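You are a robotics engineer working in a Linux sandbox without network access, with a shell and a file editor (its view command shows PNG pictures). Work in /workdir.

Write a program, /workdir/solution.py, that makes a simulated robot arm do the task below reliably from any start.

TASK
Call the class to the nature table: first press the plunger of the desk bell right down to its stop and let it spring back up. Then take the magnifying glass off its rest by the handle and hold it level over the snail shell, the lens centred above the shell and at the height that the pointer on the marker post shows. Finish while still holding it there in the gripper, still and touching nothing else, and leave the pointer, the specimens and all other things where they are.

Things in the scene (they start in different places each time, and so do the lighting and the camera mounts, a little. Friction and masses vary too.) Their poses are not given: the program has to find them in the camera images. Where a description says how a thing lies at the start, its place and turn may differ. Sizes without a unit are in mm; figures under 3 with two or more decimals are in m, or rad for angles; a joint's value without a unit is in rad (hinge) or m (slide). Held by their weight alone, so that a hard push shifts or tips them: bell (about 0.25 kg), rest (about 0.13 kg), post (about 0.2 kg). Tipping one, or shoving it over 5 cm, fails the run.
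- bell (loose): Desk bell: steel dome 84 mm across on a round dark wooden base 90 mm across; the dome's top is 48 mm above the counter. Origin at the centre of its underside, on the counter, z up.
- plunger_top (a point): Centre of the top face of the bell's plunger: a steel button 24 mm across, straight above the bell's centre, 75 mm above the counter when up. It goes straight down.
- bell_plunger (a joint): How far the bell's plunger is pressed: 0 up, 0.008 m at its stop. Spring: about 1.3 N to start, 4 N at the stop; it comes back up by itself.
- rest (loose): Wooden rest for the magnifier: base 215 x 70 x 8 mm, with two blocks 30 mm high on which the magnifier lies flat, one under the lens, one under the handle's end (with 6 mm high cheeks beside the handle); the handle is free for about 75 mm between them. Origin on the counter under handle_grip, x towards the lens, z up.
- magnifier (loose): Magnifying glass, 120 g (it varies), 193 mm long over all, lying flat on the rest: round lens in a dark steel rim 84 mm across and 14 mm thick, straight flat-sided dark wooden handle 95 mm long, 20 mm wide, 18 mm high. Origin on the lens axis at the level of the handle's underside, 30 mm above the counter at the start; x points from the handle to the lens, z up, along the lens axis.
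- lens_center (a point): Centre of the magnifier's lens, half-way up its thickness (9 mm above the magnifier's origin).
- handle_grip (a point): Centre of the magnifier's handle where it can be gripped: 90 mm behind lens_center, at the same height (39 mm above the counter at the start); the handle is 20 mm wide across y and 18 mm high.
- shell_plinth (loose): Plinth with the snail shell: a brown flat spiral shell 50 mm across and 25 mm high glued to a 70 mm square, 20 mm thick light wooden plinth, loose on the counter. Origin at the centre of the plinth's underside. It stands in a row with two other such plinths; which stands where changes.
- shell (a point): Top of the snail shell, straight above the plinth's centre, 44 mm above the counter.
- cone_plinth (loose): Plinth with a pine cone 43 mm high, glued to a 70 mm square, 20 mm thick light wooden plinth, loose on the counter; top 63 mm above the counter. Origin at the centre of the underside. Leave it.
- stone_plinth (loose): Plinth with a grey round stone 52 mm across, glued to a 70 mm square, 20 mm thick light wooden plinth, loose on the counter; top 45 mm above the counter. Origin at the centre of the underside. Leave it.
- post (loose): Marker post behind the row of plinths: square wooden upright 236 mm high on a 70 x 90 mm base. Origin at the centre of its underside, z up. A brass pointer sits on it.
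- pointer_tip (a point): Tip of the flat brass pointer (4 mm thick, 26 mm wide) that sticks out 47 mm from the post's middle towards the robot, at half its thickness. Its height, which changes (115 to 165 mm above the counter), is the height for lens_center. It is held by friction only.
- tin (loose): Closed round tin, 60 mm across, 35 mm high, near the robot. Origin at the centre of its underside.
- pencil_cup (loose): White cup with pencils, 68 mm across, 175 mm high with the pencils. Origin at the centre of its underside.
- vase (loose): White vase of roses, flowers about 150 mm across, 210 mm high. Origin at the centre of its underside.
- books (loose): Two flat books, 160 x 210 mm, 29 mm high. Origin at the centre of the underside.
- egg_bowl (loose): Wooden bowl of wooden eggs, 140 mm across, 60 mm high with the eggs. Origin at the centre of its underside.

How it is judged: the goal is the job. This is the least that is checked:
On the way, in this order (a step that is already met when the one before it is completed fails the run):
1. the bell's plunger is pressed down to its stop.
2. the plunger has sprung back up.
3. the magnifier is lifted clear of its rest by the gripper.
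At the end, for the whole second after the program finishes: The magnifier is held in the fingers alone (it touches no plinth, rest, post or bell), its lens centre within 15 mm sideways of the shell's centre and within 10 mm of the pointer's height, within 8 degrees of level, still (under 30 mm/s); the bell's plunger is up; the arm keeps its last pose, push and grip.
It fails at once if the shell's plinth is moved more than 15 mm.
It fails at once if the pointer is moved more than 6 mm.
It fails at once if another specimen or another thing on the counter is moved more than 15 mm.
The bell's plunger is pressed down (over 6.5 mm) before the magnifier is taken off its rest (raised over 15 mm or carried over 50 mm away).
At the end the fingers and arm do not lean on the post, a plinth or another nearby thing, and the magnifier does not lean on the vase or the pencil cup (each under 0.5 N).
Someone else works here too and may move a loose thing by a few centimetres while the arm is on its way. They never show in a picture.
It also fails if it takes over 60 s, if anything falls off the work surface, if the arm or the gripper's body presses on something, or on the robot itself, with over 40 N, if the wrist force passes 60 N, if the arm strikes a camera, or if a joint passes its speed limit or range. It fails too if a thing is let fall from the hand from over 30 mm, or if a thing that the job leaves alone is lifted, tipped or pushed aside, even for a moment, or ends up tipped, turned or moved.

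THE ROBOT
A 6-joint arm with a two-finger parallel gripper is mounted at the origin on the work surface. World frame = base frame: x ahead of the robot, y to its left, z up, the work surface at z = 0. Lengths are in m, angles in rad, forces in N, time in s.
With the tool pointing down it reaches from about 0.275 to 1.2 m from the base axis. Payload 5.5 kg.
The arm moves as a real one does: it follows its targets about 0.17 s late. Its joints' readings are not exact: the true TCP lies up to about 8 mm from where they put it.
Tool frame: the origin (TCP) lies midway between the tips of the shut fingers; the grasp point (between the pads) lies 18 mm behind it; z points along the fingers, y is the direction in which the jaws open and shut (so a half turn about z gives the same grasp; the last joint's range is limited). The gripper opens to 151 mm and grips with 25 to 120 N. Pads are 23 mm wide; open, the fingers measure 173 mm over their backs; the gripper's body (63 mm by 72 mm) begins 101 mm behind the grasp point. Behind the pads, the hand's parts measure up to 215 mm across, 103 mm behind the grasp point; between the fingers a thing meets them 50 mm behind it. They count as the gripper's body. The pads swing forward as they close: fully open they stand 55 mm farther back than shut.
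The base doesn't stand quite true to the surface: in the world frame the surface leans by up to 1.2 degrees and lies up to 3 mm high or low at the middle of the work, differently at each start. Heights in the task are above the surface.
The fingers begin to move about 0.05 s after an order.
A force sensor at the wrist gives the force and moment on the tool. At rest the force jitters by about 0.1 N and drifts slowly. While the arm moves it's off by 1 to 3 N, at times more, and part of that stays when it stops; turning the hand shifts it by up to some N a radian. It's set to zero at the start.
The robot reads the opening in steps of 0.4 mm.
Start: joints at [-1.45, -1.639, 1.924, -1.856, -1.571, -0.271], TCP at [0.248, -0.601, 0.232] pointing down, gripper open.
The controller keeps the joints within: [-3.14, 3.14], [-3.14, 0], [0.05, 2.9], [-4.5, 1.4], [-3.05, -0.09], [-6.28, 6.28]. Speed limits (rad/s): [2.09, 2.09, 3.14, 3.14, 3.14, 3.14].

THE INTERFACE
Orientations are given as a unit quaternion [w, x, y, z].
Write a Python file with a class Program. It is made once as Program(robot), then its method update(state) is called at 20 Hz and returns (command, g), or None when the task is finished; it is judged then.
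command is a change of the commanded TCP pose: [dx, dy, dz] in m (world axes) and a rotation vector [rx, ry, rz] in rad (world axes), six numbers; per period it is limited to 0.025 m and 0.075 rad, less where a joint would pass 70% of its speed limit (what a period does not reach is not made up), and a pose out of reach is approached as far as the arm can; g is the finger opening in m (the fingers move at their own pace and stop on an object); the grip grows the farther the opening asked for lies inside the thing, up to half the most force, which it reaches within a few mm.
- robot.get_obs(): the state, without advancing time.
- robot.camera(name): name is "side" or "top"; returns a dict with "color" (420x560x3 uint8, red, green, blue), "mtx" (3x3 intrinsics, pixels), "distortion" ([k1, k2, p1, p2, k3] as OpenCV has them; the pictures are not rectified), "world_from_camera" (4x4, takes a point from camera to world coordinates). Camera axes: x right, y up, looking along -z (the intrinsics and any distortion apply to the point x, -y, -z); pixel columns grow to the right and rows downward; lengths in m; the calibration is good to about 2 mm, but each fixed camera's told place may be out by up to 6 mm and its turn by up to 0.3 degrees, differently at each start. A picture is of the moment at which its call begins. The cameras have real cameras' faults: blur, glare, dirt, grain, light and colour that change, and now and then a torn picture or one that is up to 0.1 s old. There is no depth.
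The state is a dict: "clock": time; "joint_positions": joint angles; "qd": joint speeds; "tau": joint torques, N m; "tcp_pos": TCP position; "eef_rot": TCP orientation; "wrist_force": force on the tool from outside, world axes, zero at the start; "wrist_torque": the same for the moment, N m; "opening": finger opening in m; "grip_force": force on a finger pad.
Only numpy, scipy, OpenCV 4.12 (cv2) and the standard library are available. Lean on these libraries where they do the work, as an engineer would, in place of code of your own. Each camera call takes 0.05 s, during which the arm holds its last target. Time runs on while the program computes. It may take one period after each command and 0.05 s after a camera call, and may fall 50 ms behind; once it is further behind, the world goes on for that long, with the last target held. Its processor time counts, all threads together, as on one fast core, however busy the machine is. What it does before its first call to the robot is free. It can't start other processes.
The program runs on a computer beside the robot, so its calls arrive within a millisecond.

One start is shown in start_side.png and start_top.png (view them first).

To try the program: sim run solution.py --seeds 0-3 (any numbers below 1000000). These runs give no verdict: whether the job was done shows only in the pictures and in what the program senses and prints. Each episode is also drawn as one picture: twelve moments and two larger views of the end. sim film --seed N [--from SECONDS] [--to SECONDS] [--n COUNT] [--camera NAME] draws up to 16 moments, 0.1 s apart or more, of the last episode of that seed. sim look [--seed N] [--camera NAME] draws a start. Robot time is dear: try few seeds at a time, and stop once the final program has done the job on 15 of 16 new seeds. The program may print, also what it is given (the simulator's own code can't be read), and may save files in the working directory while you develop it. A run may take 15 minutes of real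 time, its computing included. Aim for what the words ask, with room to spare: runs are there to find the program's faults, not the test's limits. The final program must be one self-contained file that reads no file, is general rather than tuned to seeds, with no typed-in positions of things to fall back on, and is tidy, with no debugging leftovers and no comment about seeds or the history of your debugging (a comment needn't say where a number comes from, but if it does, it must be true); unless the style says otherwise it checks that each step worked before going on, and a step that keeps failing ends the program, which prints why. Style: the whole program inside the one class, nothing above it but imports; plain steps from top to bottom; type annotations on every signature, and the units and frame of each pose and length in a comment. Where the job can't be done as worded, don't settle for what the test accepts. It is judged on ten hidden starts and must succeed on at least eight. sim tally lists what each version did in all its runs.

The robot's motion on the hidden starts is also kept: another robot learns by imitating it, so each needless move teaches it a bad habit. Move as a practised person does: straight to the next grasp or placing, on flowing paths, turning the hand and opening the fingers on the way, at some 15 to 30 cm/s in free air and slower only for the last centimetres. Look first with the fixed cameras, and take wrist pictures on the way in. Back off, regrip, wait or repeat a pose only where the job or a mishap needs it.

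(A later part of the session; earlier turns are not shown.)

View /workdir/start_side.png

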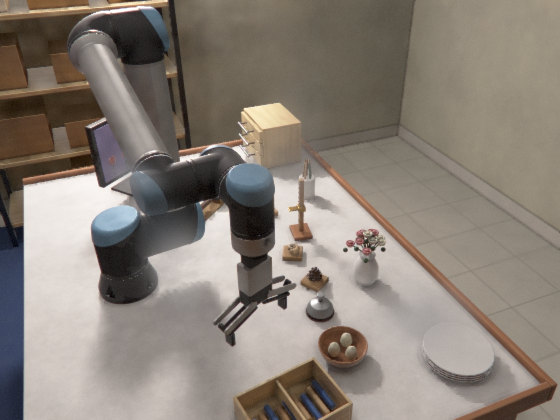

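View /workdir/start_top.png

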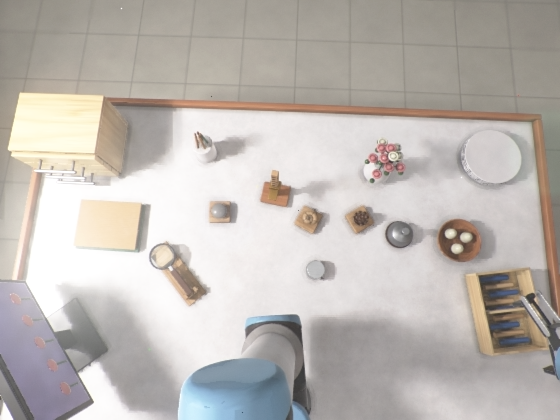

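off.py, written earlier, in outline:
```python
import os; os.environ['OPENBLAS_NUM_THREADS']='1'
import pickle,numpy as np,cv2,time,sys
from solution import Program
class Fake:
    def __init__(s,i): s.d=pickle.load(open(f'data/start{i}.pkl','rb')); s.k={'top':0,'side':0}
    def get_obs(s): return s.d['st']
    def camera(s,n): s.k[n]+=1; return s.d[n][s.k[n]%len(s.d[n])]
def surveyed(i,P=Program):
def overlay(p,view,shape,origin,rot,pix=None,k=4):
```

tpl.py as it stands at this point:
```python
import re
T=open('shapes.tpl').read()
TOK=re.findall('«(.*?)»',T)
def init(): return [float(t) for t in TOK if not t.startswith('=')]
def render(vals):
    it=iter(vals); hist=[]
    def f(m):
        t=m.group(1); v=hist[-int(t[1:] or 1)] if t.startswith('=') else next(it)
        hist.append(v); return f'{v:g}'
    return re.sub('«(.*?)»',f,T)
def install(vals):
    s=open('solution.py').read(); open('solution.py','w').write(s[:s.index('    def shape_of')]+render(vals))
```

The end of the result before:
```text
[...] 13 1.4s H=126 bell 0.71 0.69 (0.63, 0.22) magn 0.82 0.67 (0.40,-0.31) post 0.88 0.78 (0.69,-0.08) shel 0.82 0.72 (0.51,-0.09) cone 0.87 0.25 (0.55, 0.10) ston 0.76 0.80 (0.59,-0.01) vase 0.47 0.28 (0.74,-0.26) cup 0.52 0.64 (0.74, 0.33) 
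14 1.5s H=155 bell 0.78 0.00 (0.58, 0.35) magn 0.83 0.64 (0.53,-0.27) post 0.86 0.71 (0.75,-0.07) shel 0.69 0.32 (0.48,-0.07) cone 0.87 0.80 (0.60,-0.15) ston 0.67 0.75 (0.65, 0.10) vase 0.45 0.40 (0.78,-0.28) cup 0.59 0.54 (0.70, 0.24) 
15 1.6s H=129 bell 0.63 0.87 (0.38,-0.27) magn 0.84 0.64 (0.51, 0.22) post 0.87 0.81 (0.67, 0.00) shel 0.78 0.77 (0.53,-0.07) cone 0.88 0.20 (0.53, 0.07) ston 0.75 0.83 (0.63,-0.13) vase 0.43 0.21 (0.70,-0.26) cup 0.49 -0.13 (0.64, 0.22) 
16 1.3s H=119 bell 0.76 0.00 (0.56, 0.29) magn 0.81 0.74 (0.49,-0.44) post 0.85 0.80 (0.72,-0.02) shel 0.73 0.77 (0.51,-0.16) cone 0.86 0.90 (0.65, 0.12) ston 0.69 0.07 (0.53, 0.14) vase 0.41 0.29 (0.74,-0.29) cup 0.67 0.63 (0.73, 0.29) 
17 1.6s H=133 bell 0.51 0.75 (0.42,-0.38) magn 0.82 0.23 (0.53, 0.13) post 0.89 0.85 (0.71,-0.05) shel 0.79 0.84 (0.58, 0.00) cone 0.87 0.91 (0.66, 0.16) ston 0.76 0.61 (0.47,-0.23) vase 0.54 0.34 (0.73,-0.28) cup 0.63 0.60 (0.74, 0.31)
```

```bash
cd /workdir; cat > samples.py <<'E'
from off import *
S=[]
def add(p,v,name,o,R,arg=None,reach=8):
    sh=p.hand_shape(arg) if name=='hand' else p.shape_of(name)
    s,px=p.match(v,sh,o,R,reach); d=p.ray(v,px); depth=(v['eye']-o)@v['world_from_camera'][:3,2]
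    S.append(dict(v={k:v[k] for k in('eye','world_from_camera','mtx','distortion','features','visible','color','name')},name=name,o=v['eye']+d*depth,R=R,arg=arg,H=p.estimate[24],s=s))
for i in range(18):
    p=surveyed(i); V=[p.photograph(c,3) for c in('top','side')]
    for n in ('vase','cup'): p.yaws.pop(n,None)
    if i==0: p.yaws['stone']=.08; p.resettle('stone',np.array([.69,.11]))
    p.mark_owners(V[0])
    if i==11: p.resettle('bell',p.refine(V[0],'bell',np.array([.355,-.39,0]),0)[1])
    for n,y in(('vase',-.28),('cup',.29)):
        s,o,_=p.fit(V[0],n,np.array([.75,y,0]),0,19); p.yaws[n]=0; p.resettle(n,o)
    for v in V:
        p.mark_owners(v)
        for n in p.yaws:
            mine=(v['owner']==0)|(v['owner']==p.PLACE[n].start); w=dict(v,visible=v['visible']&mine)
            o=p.locate(p.as_seen(v,p.thing_point(n,0))); R=p.lean(p.yaws[n])
            t,m,c=p.draw(v,p.shape_of(n),o,R)
            if (w['visible'][c[1]:c[1]+m.shape[0],c[0]:c[0]+m.shape[1]]*m).sum()>.8*m.sum(): add(p,w,n,o,R,reach=5)
    v=V[1]; add(p,v,'pointer',p.locate(p.as_seen(v,p.thing_point('post',p.pointer_height()))),p.lean(p.yaws['post']),reach=4)
    b=dict(v,visible=v['visible']*0+1); st=v['state']
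    if i%2: add(p,b,'hand',st['tcp_pos'],p.turn(p.hand_yaw(st)),st['opening'])
    if i%3==0: add(p,b,'cap',st['tcp_pos']+[0,0,.44],p.turn(st['joint_positions'][0]))
log,pics=pickle.load(open('data/probe10.pkl','rb'))
class R:
    def get_obs(s): return s.st
    def camera(s,n): return s.cam
p=surveyed(10); r=p.robot=R()
for i,(n,r.st,r.cam,tag) in enumerate(pics):
    v=p.photograph(n); st=r.st; b=dict(v,visible=v['visible']*0+1)
    if i in (2,4,6,9,13,15,22,24,28,32,38,42,47): add(p,b,'hand',st['tcp_pos'],p.turn(p.hand_yaw(st)),st['opening'])
    if i in (12,14,16,21,25,29,31,33,35,43,46,55,68,76): add(p,b,'cap',st['tcp_pos']+[0,0,.44],p.turn(st['joint_positions'][0]))
pickle.dump(S,open('data/samples.pkl','wb'))
for n in set(s['name'] for s in S): print(n,np.round([100*s['s'] for s in S if s['name']==n]))
E
python3 samples.py
cat > fit.py <<'E'
from off import *
import tpl,re,textwrap,multiprocessing as mp
S=pickle.load(open('data/samples.pkl','rb'))
def prog(vals):
    ns={'np':np,'Program':Program,'Shape':list}; exec('class P(Program):\n'+tpl.render(vals),ns); return ns['P'](None)
def shp(p,s):
    p.estimate[24]=s['H']; return p.hand_shape(s['arg']) if s['name']=='hand' else p.shape_of(s['name'])
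def sig(p,s): return np.concatenate([np.r_[c.ravel(),k] for c,k in shp(p,s)])
def ev(a):
    vals,idx=a; p=prog(vals); return sum(p.match(S[i]['v'],shp(p,S[i]),S[i]['o'],S[i]['R'],2)[0] for i in idx)
if __name__=='__main__':
    vals=pickle.load(open('data/vals.pkl','rb')) if os.path.exists('data/vals.pkl') else tpl.init()
    pos=[m.start() for m in re.finditer('«[^=]',tpl.T)]
    rep={s['name']:s for s in S}; p0=prog(vals); dep=[];iscol=[]
    for k in range(len(vals)):
        w=list(vals); w[k]+=1; p=prog(w); d={n:np.abs(sig(p,s)-sig(p0,s)).max() for n,s in rep.items()}
        dep.append([i for i,s in enumerate(S) if d[s['name']]>0]); iscol.append(max(d.values())>.5)
    init=tpl.init()
    with mp.Pool(4) as pool:
        for rnd,(cs,gs) in enumerate([(10,2),(8,2),(6,1),(4,1),(3,1)]):
            for k in range(len(vals)):
                st=cs if iscol[k] else gs; C=[]
                for d in(0,-1,1,2*(-1)**rnd): w=list(vals); w[k]+=d*st; C.append(w)
                sc=np.array(pool.map(ev,[(w,dep[k]) for w in C]))/len(dep[k])
                sc-=[ (4e-6 if iscol[k] else 6e-5)*(w[k]-init[k])**2 for w in C]
                vals=C[int(sc.argmax())]
            pickle.dump(vals,open('data/vals.pkl','wb'))
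            print({n:round(ev((vals,[i for i,s in enumerate(S) if s['name']==n]))/sum(s['name']==n for s in S),3) for n in rep},flush=True)
    print(tpl.render(vals)); tpl.install(vals)
E
time python3 fit.py
```

```text
vase [50. 52. 38. 39. 41. 36. 41. 32. 55. 29. 52. 26. 50. 33. 54. 50. 43. 30. 38. 23. 58. 35. 58. 30. 40. 36. 46. 29. 44. 40. 42. 20. 41. 31. 53. 36.]
hand [49. 47. 44. 48. 53. 56. 40. 46. 41. 32. 46. 47. 60. 62. 60. 53. 58. 56. 49. 50. 47. 42.]
cap [70. 63. 61. 58. 68. 56. 65. 67. 67. 71. 76. 81. 77. 77. 79. 70. 74. 77. 71. 78.]
magnifier [74. 85. 85. 76. 77. 76. 73. 82. 71. 80. 84. 81. 77. 80. 79. 73. 83. 82. 83. 84. 81. 74. 82.]
cup [64. 61. 54. 79. 64. 49. 60. 56. 65. 48. 60. 59. 59. 55. 55. 58. 63. 54. 68. 52. 64. 59. 53. 54. 53. 67. 64. 63. 59.]
shell [66. 83. 76. 81. 68. 78. 79. 78. 73. 81. 78. 85. 76. 71. 68. 72. 80. 84. 75. 82. 69. 78. 73. 79. 84.]
cone [87. 89. 85. 90. 85. 85. 84. 88. 86. 86. 89. 88. 82. 83. 86. 85. 87. 80. 87. 87. 80. 88. 86. 90. 87. 91.]
stone [61. 81. 68. 80. 77. 84. 64. 77. 79. 62. 70. 78. 72. 77. 71. 74. 80. 80. 86. 65. 76. 80. 67. 75. 75. 83. 69. 76.]
post [86. 66. 80. 79. 88. 83. 84. 79. 83. 69. 84. 74. 82. 80. 89. 83. 88. 84. 87. 72. 90. 84. 83. 69. 80. 78. 88. 78. 86. 71. 87. 81. 85. 80. 89. 85.]
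bell [71. 85. 70. 69. 82. 66. 66. 73. 73. 65. 79. 69. 68. 81. 70. 70. 78. 56. 81. 62. 71. 78. 63. 76. 51. 75.]
pointer [80. 78. 76. 80. 75. 59. 82. 77. 86. 69. 83. 68. 77. 79. 73. 79. 74. 86.]
{'cone': 0.871, 'post': 0.847, 'magnifier': 0.81, 'bell': 0.725, 'shell': 0.777, 'stone': 0.754, 'vase': 0.437, 'cup': 0.619, 'pointer': 0.806, 'cap': 0.751, 'hand': 0.585}
{'cone': 0.871, 'post': 0.848, 'magnifier': 0.816, 'bell': 0.726, 'shell': 0.778, 'stone': 0.754, 'vase': 0.455, 'cup': 0.626, 'pointer': 0.817, 'cap': 0.757, 'hand': 0.628}
{'cone': 0.876, 'post': 0.851, 'magnifier': 0.817, 'bell': 0.728, 'shell': 0.78, 'stone': 0.757, 'vase': 0.467, 'cup': 0.628, 'pointer': 0.819, 'cap': 0.762, 'hand': 0.639}
{'cone': 0.877, 'post': 0.852, 'magnifier': 0.817, 'bell': 0.728, 'shell': 0.781, 'stone': 0.757, 'vase': 0.472, 'cup': 0.629, 'pointer': 0.823, 'cap': 0.763, 'hand': 0.654}
{'cone': 0.877, 'post': 0.853, 'magnifier': 0.818, 'bell': 0.729, 'shell': 0.781, 'stone': 0.759, 'vase': 0.475, 'cup': 0.629, 'pointer': 0.824, 'cap': 0.766, 'hand': 0.657}
    def shape_of(self, name: str) -> Shape:
        if name != "post":
            return self.shapes[name]
        height = self.pointer_height()
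        above = self.box((-10, 10), (-10, 10), (1000 * height + 7, 236), self.UPRIGHT, (172, 145, 115))
        return self.shapes["post"] + self.raised(self.shapes["slider"], height) + above

    def hand_shape(self, opening: float) -> Shape:
        """The gripper at an opening in m, hand frame. Each finger swings on 80 mm links."""
        out = 500 * opening
        back = 80 - np.sqrt(80 ** 2 - out ** 2)
        black, grey = (59,) * 3, (102,) * 3
        shape = self.box((-18, 18), (-27, 27), (117, 145), (49,) * 3)
        for side in (1, -1):
            shape += self.box((-11.5, 11.5), (side * out, side * (out + 12)), (back, back + 34), black)
            shape += self.box((-12, 12), (side * (out + 8), side * (out + 22)),
                              (back + 35, back + 47), black)
            for xs, color, (y0, z0), (y1, z1), half in (((-11, 11), black, (8, 34), (9, 114), 6),
                                                        ((-24, -19), grey, (27, 52), (23, 133), 6),
                                                        ((19, 24), grey, (27, 52), (23, 133), 6)):
                shape += self.part([(x, side * (y + dy), z + dz) for x in xs
                                    for y, z in ((out + y0, back + z0), (y1, z1))
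                                    for dy in (-half, half) for dz in (-half, half)], color)
        return shape + self.box((-19, 19), (-31, 31), (144, 196), (81,) * 3)

    def build_shapes(self) -> dict[str, Shape]:
        """Each shape in its own frame: things from the counter, the lens from its centre."""
        wood, wood_top = (104, 85, 68), (153, 122, 91)
        plinth = self.box((-35, 35), (-35, 35), (0, 20), wood, wood_top)
        lens = (self.box((-151, -56), (-10, 10), (-9, 9), (68, 46, 32), (79, 56, 48))
                + self.box((-56, -42), (-5, 5), (-6, 6), (153, 147, 151)))
        for start in np.arange(20) * np.pi / 10:
            lens += self.part([(r * np.cos(a), r * np.sin(a), z) for r in (37, 42) for z in (-7, 7)
                               for a in (start, start + np.pi / 10)], (62, 58, 62))
        rest = (self.box((-172, 43), (-35, 35), (0, 8), (103, 79, 63), (140, 110, 84))
                + self.box((-25, 25), (-27, 27), (8, 30), (106, 84, 65), (166, 146, 123))
                + self.box((-152, -137), (-22, 22), (8, 36), wood, wood_top))
        brass, brass_top = (136, 97, 49), (184, 148, 84)
        slider = (self.box((-14, 14), (-14, 14), (-8, 8), brass, brass_top)
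                  + self.box((-47, -16), (-13, 13), (-2, 2), brass, brass_top))
        return {
            "bell": (self.turned([(45, 0), (45, 11)], (47, 38, 36))
                     + self.turned([(42, 11), (40, 26)], (108, 108, 110))
                     + self.turned([(30, 30), (23, 43), (8, 48)], (135, 135, 140))
                     + self.turned([(7, 48), (7, 70)], (90,) * 3)
                     + self.turned([(12, 70), (12, 75)], (157, 160, 168))),
            "lens": lens,
            "magnifier": rest + self.raised(lens, self.LENS_ON_REST),
            "shell": (plinth + self.turned([(21, 20), (22, 28), (21, 37)], (105, 80, 58))
                      + self.turned([(21, 38), (16, 40)], (159, 130, 100))
                      + self.turned([(7, 40), (4, 44)], (98, 79, 60))),
            "cone": plinth + self.turned([(19, 21), (25, 32), (18, 48), (4, 63)], (58, 39, 31)),
            "stone": plinth + self.turned([(15, 20), (26, 32), (21, 39), (10, 45)], (118, 113, 108)),
            "post": (self.box((-35, 35), (-45, 45), (0, 14), (87, 61, 50), (126, 88, 65))
                     + self.box((-10, 10), (-10, 10), (12, 236), self.UPRIGHT)),
            "slider": slider,
            "pointer": (self.box((-10, 10), (-10, 10), (-50, 0), (*self.UPRIGHT, 0)) + slider
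                        + self.box((-10, 10), (-10, 10), (7, 50), (*self.UPRIGHT, 0))),
            "vase": (self.turned([(30, 0), (54, 45), (22, 115)], (157, 157, 156))
                     + self.turned([(13, 121), (40, 164)], (110, 105, 103))
                     + self.turned([(52, 180), (38, 200)], (142, 117, 115))),
            "cup": (self.turned([(34, 0), (34, 97)], (152,) * 3)
                    + self.turned([(34, 97)], (201,) * 3)
                    + self.turned([(20, 100), (12, 167)], (110, 99, 90))),
            "cap": (self.turned([(45, -120), (45, 0)], (40, 40, 42, 0))
                    + self.box((-120, 0), (-43, 43), (-60, -32), (60, 60, 62, 0))
                    + self.part([(r * np.cos(a), r * np.sin(a), z - slant * np.cos(a))
                                 for r, z, slant in ((45, -10, 17), (42, 11, 0), (38, 20, 0))
                                 for a in np.arange(24) * np.pi / 12], (119, 160, 192))),
        }

    UPRIGHT = (116, 88, 65)


real	2m39.578s
user	8m45.956s
sys	0m17.703s
```

```bash
cd /workdir; cat > t8.py <<'E'
from off import *
S=pickle.load(open('data/samples.pkl','rb')); p=Program(None); ims=[]
for name,step in (('hand',2),('cap',3),('pointer',2),('bell',3)):
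  for s in [s for s in S if s['name']==name][::step]:
    p.estimate[24]=s['H']; sh=p.hand_shape(s['arg']) if name=='hand' else p.shape_of(name)
    sc,px=p.match(s['v'],sh,s['o'],s['R'],4); im=overlay(p,s['v'],sh,s['o'],s['R'],px,{'cap':2,'hand':3}.get(name,4)); cv2.putText(im,f'{sc:.2f}',(2,14),0,.5,(0,0,255),1); ims.append(im)
sheet(ims)
E
python3 t8.py
```

View /workdir/pics/z.png

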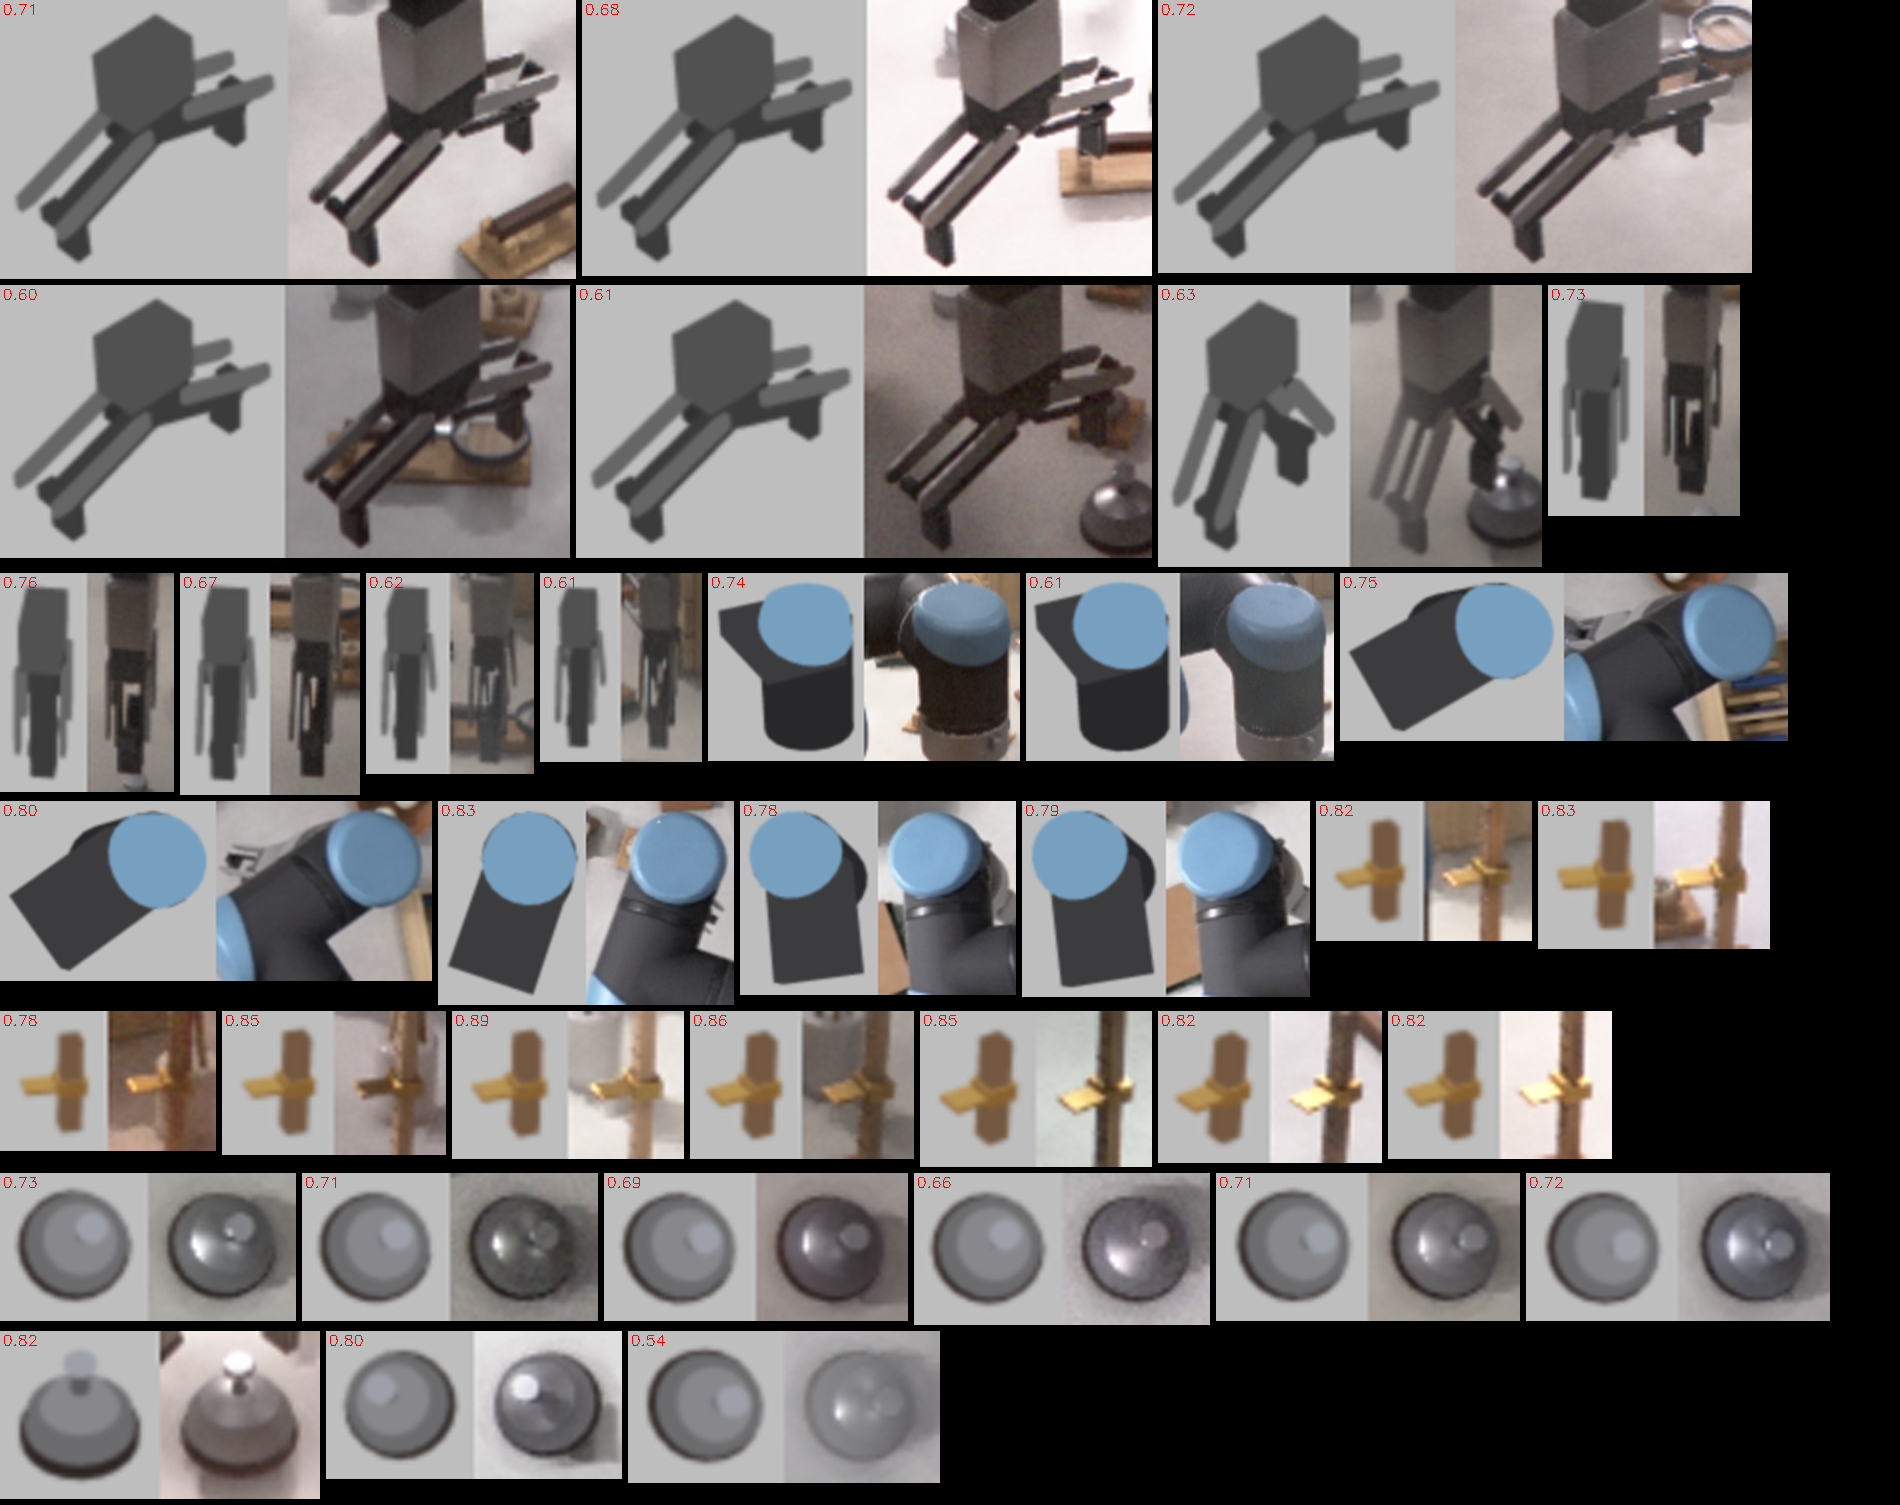

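```bash
cd /workdir; python3 - <<'E'
import tpl,pickle,re
vals=pickle.load(open('data/vals.pkl','rb'))
it=iter(vals)
T=re.sub('«([^=].*?)»',lambda m:f'«{next(it):g}»',tpl.T)
a=T.index('    def hand_shape'); b=T.index('    def build_shapes')
T=T[:a]+'''    def hand_shape(self, opening: float) -> Shape:
        """The gripper at an opening in m, hand frame. Each finger swings on 80 mm links."""
        out = 500 * opening
        back = 80 - np.sqrt(80 ** 2 - out ** 2)
        black, grey = («48»,) * 3, («95»,) * 3
        shape = self.box((-«19», «=»), (-«27», «=»), («114», 145), black)
        for side in (1, -1):
            shape += self.box((-11.5, 11.5), (side * out, side * (out + «11»)), (back, back + «36»), black)
            shape += self.box((-«12», «=»), (side * (out + «8»), side * (out + «24»)),
                              (back + «35», back + «47»), black)
            links = (((-«6», «=»), black, («8», «36»), («9», «114»), «4»),
                     ((-«23», -«18»), grey, («27», «52»), («23», «131»), «5»),
                     ((«=6», «=8»), grey, («=7», «=7»), («=7», «=7»), «=7»))   # x, colour, ends (y, z), radius
            for xs, color, (y0, z0), (y1, z1), radius in links:
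                shape += self.part([(x, side * (y + dy), z + dz) for x in xs
                                    for y, z in ((out + y0, back + z0), (y1, z1))
                                    for dy in (-radius, radius) for dz in (-radius, radius)], color)
        body = («100»,) * 3
        return (shape + self.box((-«22», «=»), (-«34», «=»), («146», 180), body)
                + self.box((-«=5», «=»), (-«=5», «=»), (180, 230), (*body, 0)))

'''+T[b:]
T=T.replace('(-«=5», «=»), (-«=5», «=»), (180','(-«=5», «=»), (-«=5», «=»), (180')
open('shapes.tpl','w').write(T)
E
python3 -c "
import tpl; tpl.install(tpl.init())"; sed -n '/def hand_shape/,/def build/p' solution.py
cat > t9.py <<'E'
from off import *
import multiprocessing as mp
def mk(al,sg,w):
    class P(Program):
        @staticmethod
        def features(color):
            mix = np.array([[1 / 3, 1 / 3, 1 / 3], [1.3*w, 0.0, -1.3*w], [-w, 2*w, -w]], np.float32)
            f=cv2.transform(np.log(color.astype(np.float32) + 40), mix)
            return f-al*cv2.GaussianBlur(f,(0,0),sg)
    return P
def run(a):
    P=mk(*a); res=[]; H=[]; sc={}
    for i in range(18):
        p0=surveyed(i); p=P(Fake(i)); p.yaws={k:v for k,v in p0.yaws.items() if k not in('vase','cup')}
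        if i==0: p.yaws.pop('stone',0)
        for n in p.yaws: p.resettle(n,p0.spot(n,0))
        p.MIN_SCORE=.3; V=[p.photograph(c,3) for c in('top','side')]
        for v in V*2:
            p.mark_owners(v)
            for n in p.yaws: p.sight_thing(v,n)
            p.sight_pointer(V[1])
        for k,g in p.evidence.items():
            if k[1]=='side' and k[0]!='pointer': res+=list(1.2*(g[-1][0]@p.estimate-g[-1][1]))
        for n in p.yaws: sc.setdefault(n,[]).append(p.fit(V[0],n,p.locate(p.as_seen(V[0],p.thing_point(n,0))),p.yaws[n],4)[0])
        H.append(p.pointer_height()*1e3)
    res=np.abs(res)
    return f'{a} n={len(res)} med {np.median(res):.2f} p90 {np.percentile(res,90):.2f} max {res.max():.1f} H {np.array(H)}\n   '+str({n:(round(np.min(s),2).item(),round(np.mean(s),2).item()) for n,s in sc.items()})
with mp.Pool(4) as pool: print('\n'.join(pool.map(run,[(0,2,1),(.7,3,1),(.8,2,1),(1,2,1),(0,2,1.6),(.7,3,1.6),(.8,2,1.6),(.8,2,.6)])))
E
python3 t9.py
```

```text
    def hand_shape(self, opening: float) -> Shape:
        """The gripper at an opening in m, hand frame. Each finger swings on 80 mm links."""
        out = 500 * opening
        back = 80 - np.sqrt(80 ** 2 - out ** 2)
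        black, grey = (48,) * 3, (95,) * 3
        shape = self.box((-19, 19), (-27, 27), (114, 145), black)
        for side in (1, -1):
            shape += self.box((-11.5, 11.5), (side * out, side * (out + 11)), (back, back + 36), black)
            shape += self.box((-12, 12), (side * (out + 8), side * (out + 24)),
                              (back + 35, back + 47), black)
            links = (((-6, 6), black, (8, 36), (9, 114), 4),
                     ((-23, -18), grey, (27, 52), (23, 131), 5),
                     ((18, 23), grey, (27, 52), (23, 131), 5))   # x, colour, ends (y, z), radius
            for xs, color, (y0, z0), (y1, z1), radius in links:
                shape += self.part([(x, side * (y + dy), z + dz) for x in xs
                                    for y, z in ((out + y0, back + z0), (y1, z1))
                                    for dy in (-radius, radius) for dz in (-radius, radius)], color)
        body = (100,) * 3
        return (shape + self.box((-22, 22), (-34, 34), (146, 180), body)
                + self.box((-22, 22), (-34, 34), (180, 230), (*body, 0)))

    def build_shapes(self) -> dict[str, Shape]:
(0, 2, 1) n=170 med 0.42 p90 1.62 max 31.6 H [152.8 143.9 128.7 131.7 142.  151.7 148.7 143.2 145.3 134.8 124.3 138.4 151.6 127.8 155.1 129.8 120.4 133.2]
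   {'cone': (0.82, 0.87), 'post': (0.83, 0.88), 'magnifier': (0.75, 0.82), 'bell': (0.34, 0.67), 'shell': (0.67, 0.76), 'stone': (0.64, 0.72)}
(0.7, 3, 1) n=168 med 0.36 p90 1.07 max 26.0 H [151.6 143.1 127.1 132.5 140.9 149.9 147.7 142.5 144.5 133.7 123.9 137.3 150.4 126.1 154.  128.6 119.2 132.6]
   {'cone': (0.68, 0.78), 'post': (0.72, 0.8), 'magnifier': (0.72, 0.77), 'bell': (0.67, 0.75), 'shell': (0.55, 0.68), 'stone': (0.58, 0.71)}
(0.8, 2, 1) n=168 med 0.35 p90 0.87 max 25.6 H [150.9 142.1 126.3 132.2 140.1 149.1 147.2 141.7 144.3 133.2 123.1 136.5 149.7 125.5 153.1 127.8 118.6 132.5]
   {'cone': (0.59, 0.72), 'post': (0.66, 0.75), 'magnifier': (0.68, 0.74), 'bell': (0.66, 0.77), 'shell': (0.48, 0.63), 'stone': (0.52, 0.67)}
(1, 2, 1) n=164 med 0.33 p90 0.82 max 2.1 H [150.2 141.6 125.8 131.3 139.6 148.2 146.4 141.1 144.1 132.7 122.8 135.2 149.5 124.9 152.4 127.2 118.1 132.2]
   {'cone': (0.44, 0.59), 'post': (0.54, 0.64), 'magnifier': (0.62, 0.69), 'bell': (0.69, 0.78), 'shell': (0.36, 0.53), 'stone': (0.43, 0.62)}
(0, 2, 1.6) n=176 med 0.45 p90 1.58 max 33.0 H [153.1 143.5 128.2 132.4 142.7 152.5 148.  143.1 144.8 134.4 124.6 139.6 151.5 127.2 155.4 129.4 120.3 133.6]
   {'cone': (0.84, 0.88), 'post': (0.88, 0.92), 'magnifier': (0.78, 0.85), 'bell': (0.34, 0.65), 'shell': (0.79, 0.84), 'stone': (0.68, 0.8)}
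(0.7, 3, 1.6) n=168 med 0.39 p90 0.98 max 4.4 H [152.1 142.2 127.  133.  141.3 150.5 147.6 142.8 144.  133.4 124.  136.8 150.5 125.9 154.2 128.1 119.1 132.9]
   {'cone': (0.69, 0.81), 'post': (0.79, 0.84), 'magnifier': (0.73, 0.79), 'bell': (0.16, 0.71), 'shell': (0.7, 0.78), 'stone': (0.66, 0.8)}
(0.8, 2, 1.6) n=166 med 0.32 p90 0.81 max 3.0 H [151.2 141.7 126.4 132.6 140.5 149.4 147.  142.2 143.7 132.8 123.6 136.3 149.9 125.3 153.2 127.5 118.4 132.6]
   {'cone': (0.6, 0.74), 'post': (0.73, 0.79), 'magnifier': (0.69, 0.74), 'bell': (0.65, 0.76), 'shell': (0.63, 0.73), 'stone': (0.61, 0.76)}
(0.8, 2, 0.6) n=166 med 0.39 p90 0.94 max 25.9 H [149.9 142.2 125.9 131.6 139.  148.1 146.8 141.2 144.7 133.1 122.2 135.3 149.5 125.3 152.7 127.8 118.7 132.2]
   {'cone': (0.59, 0.7), 'post': (0.59, 0.71), 'magnifier': (0.67, 0.74), 'bell': (0.68, 0.77), 'shell': (0.37, 0.53), 'stone': (0.46, 0.57)}
```

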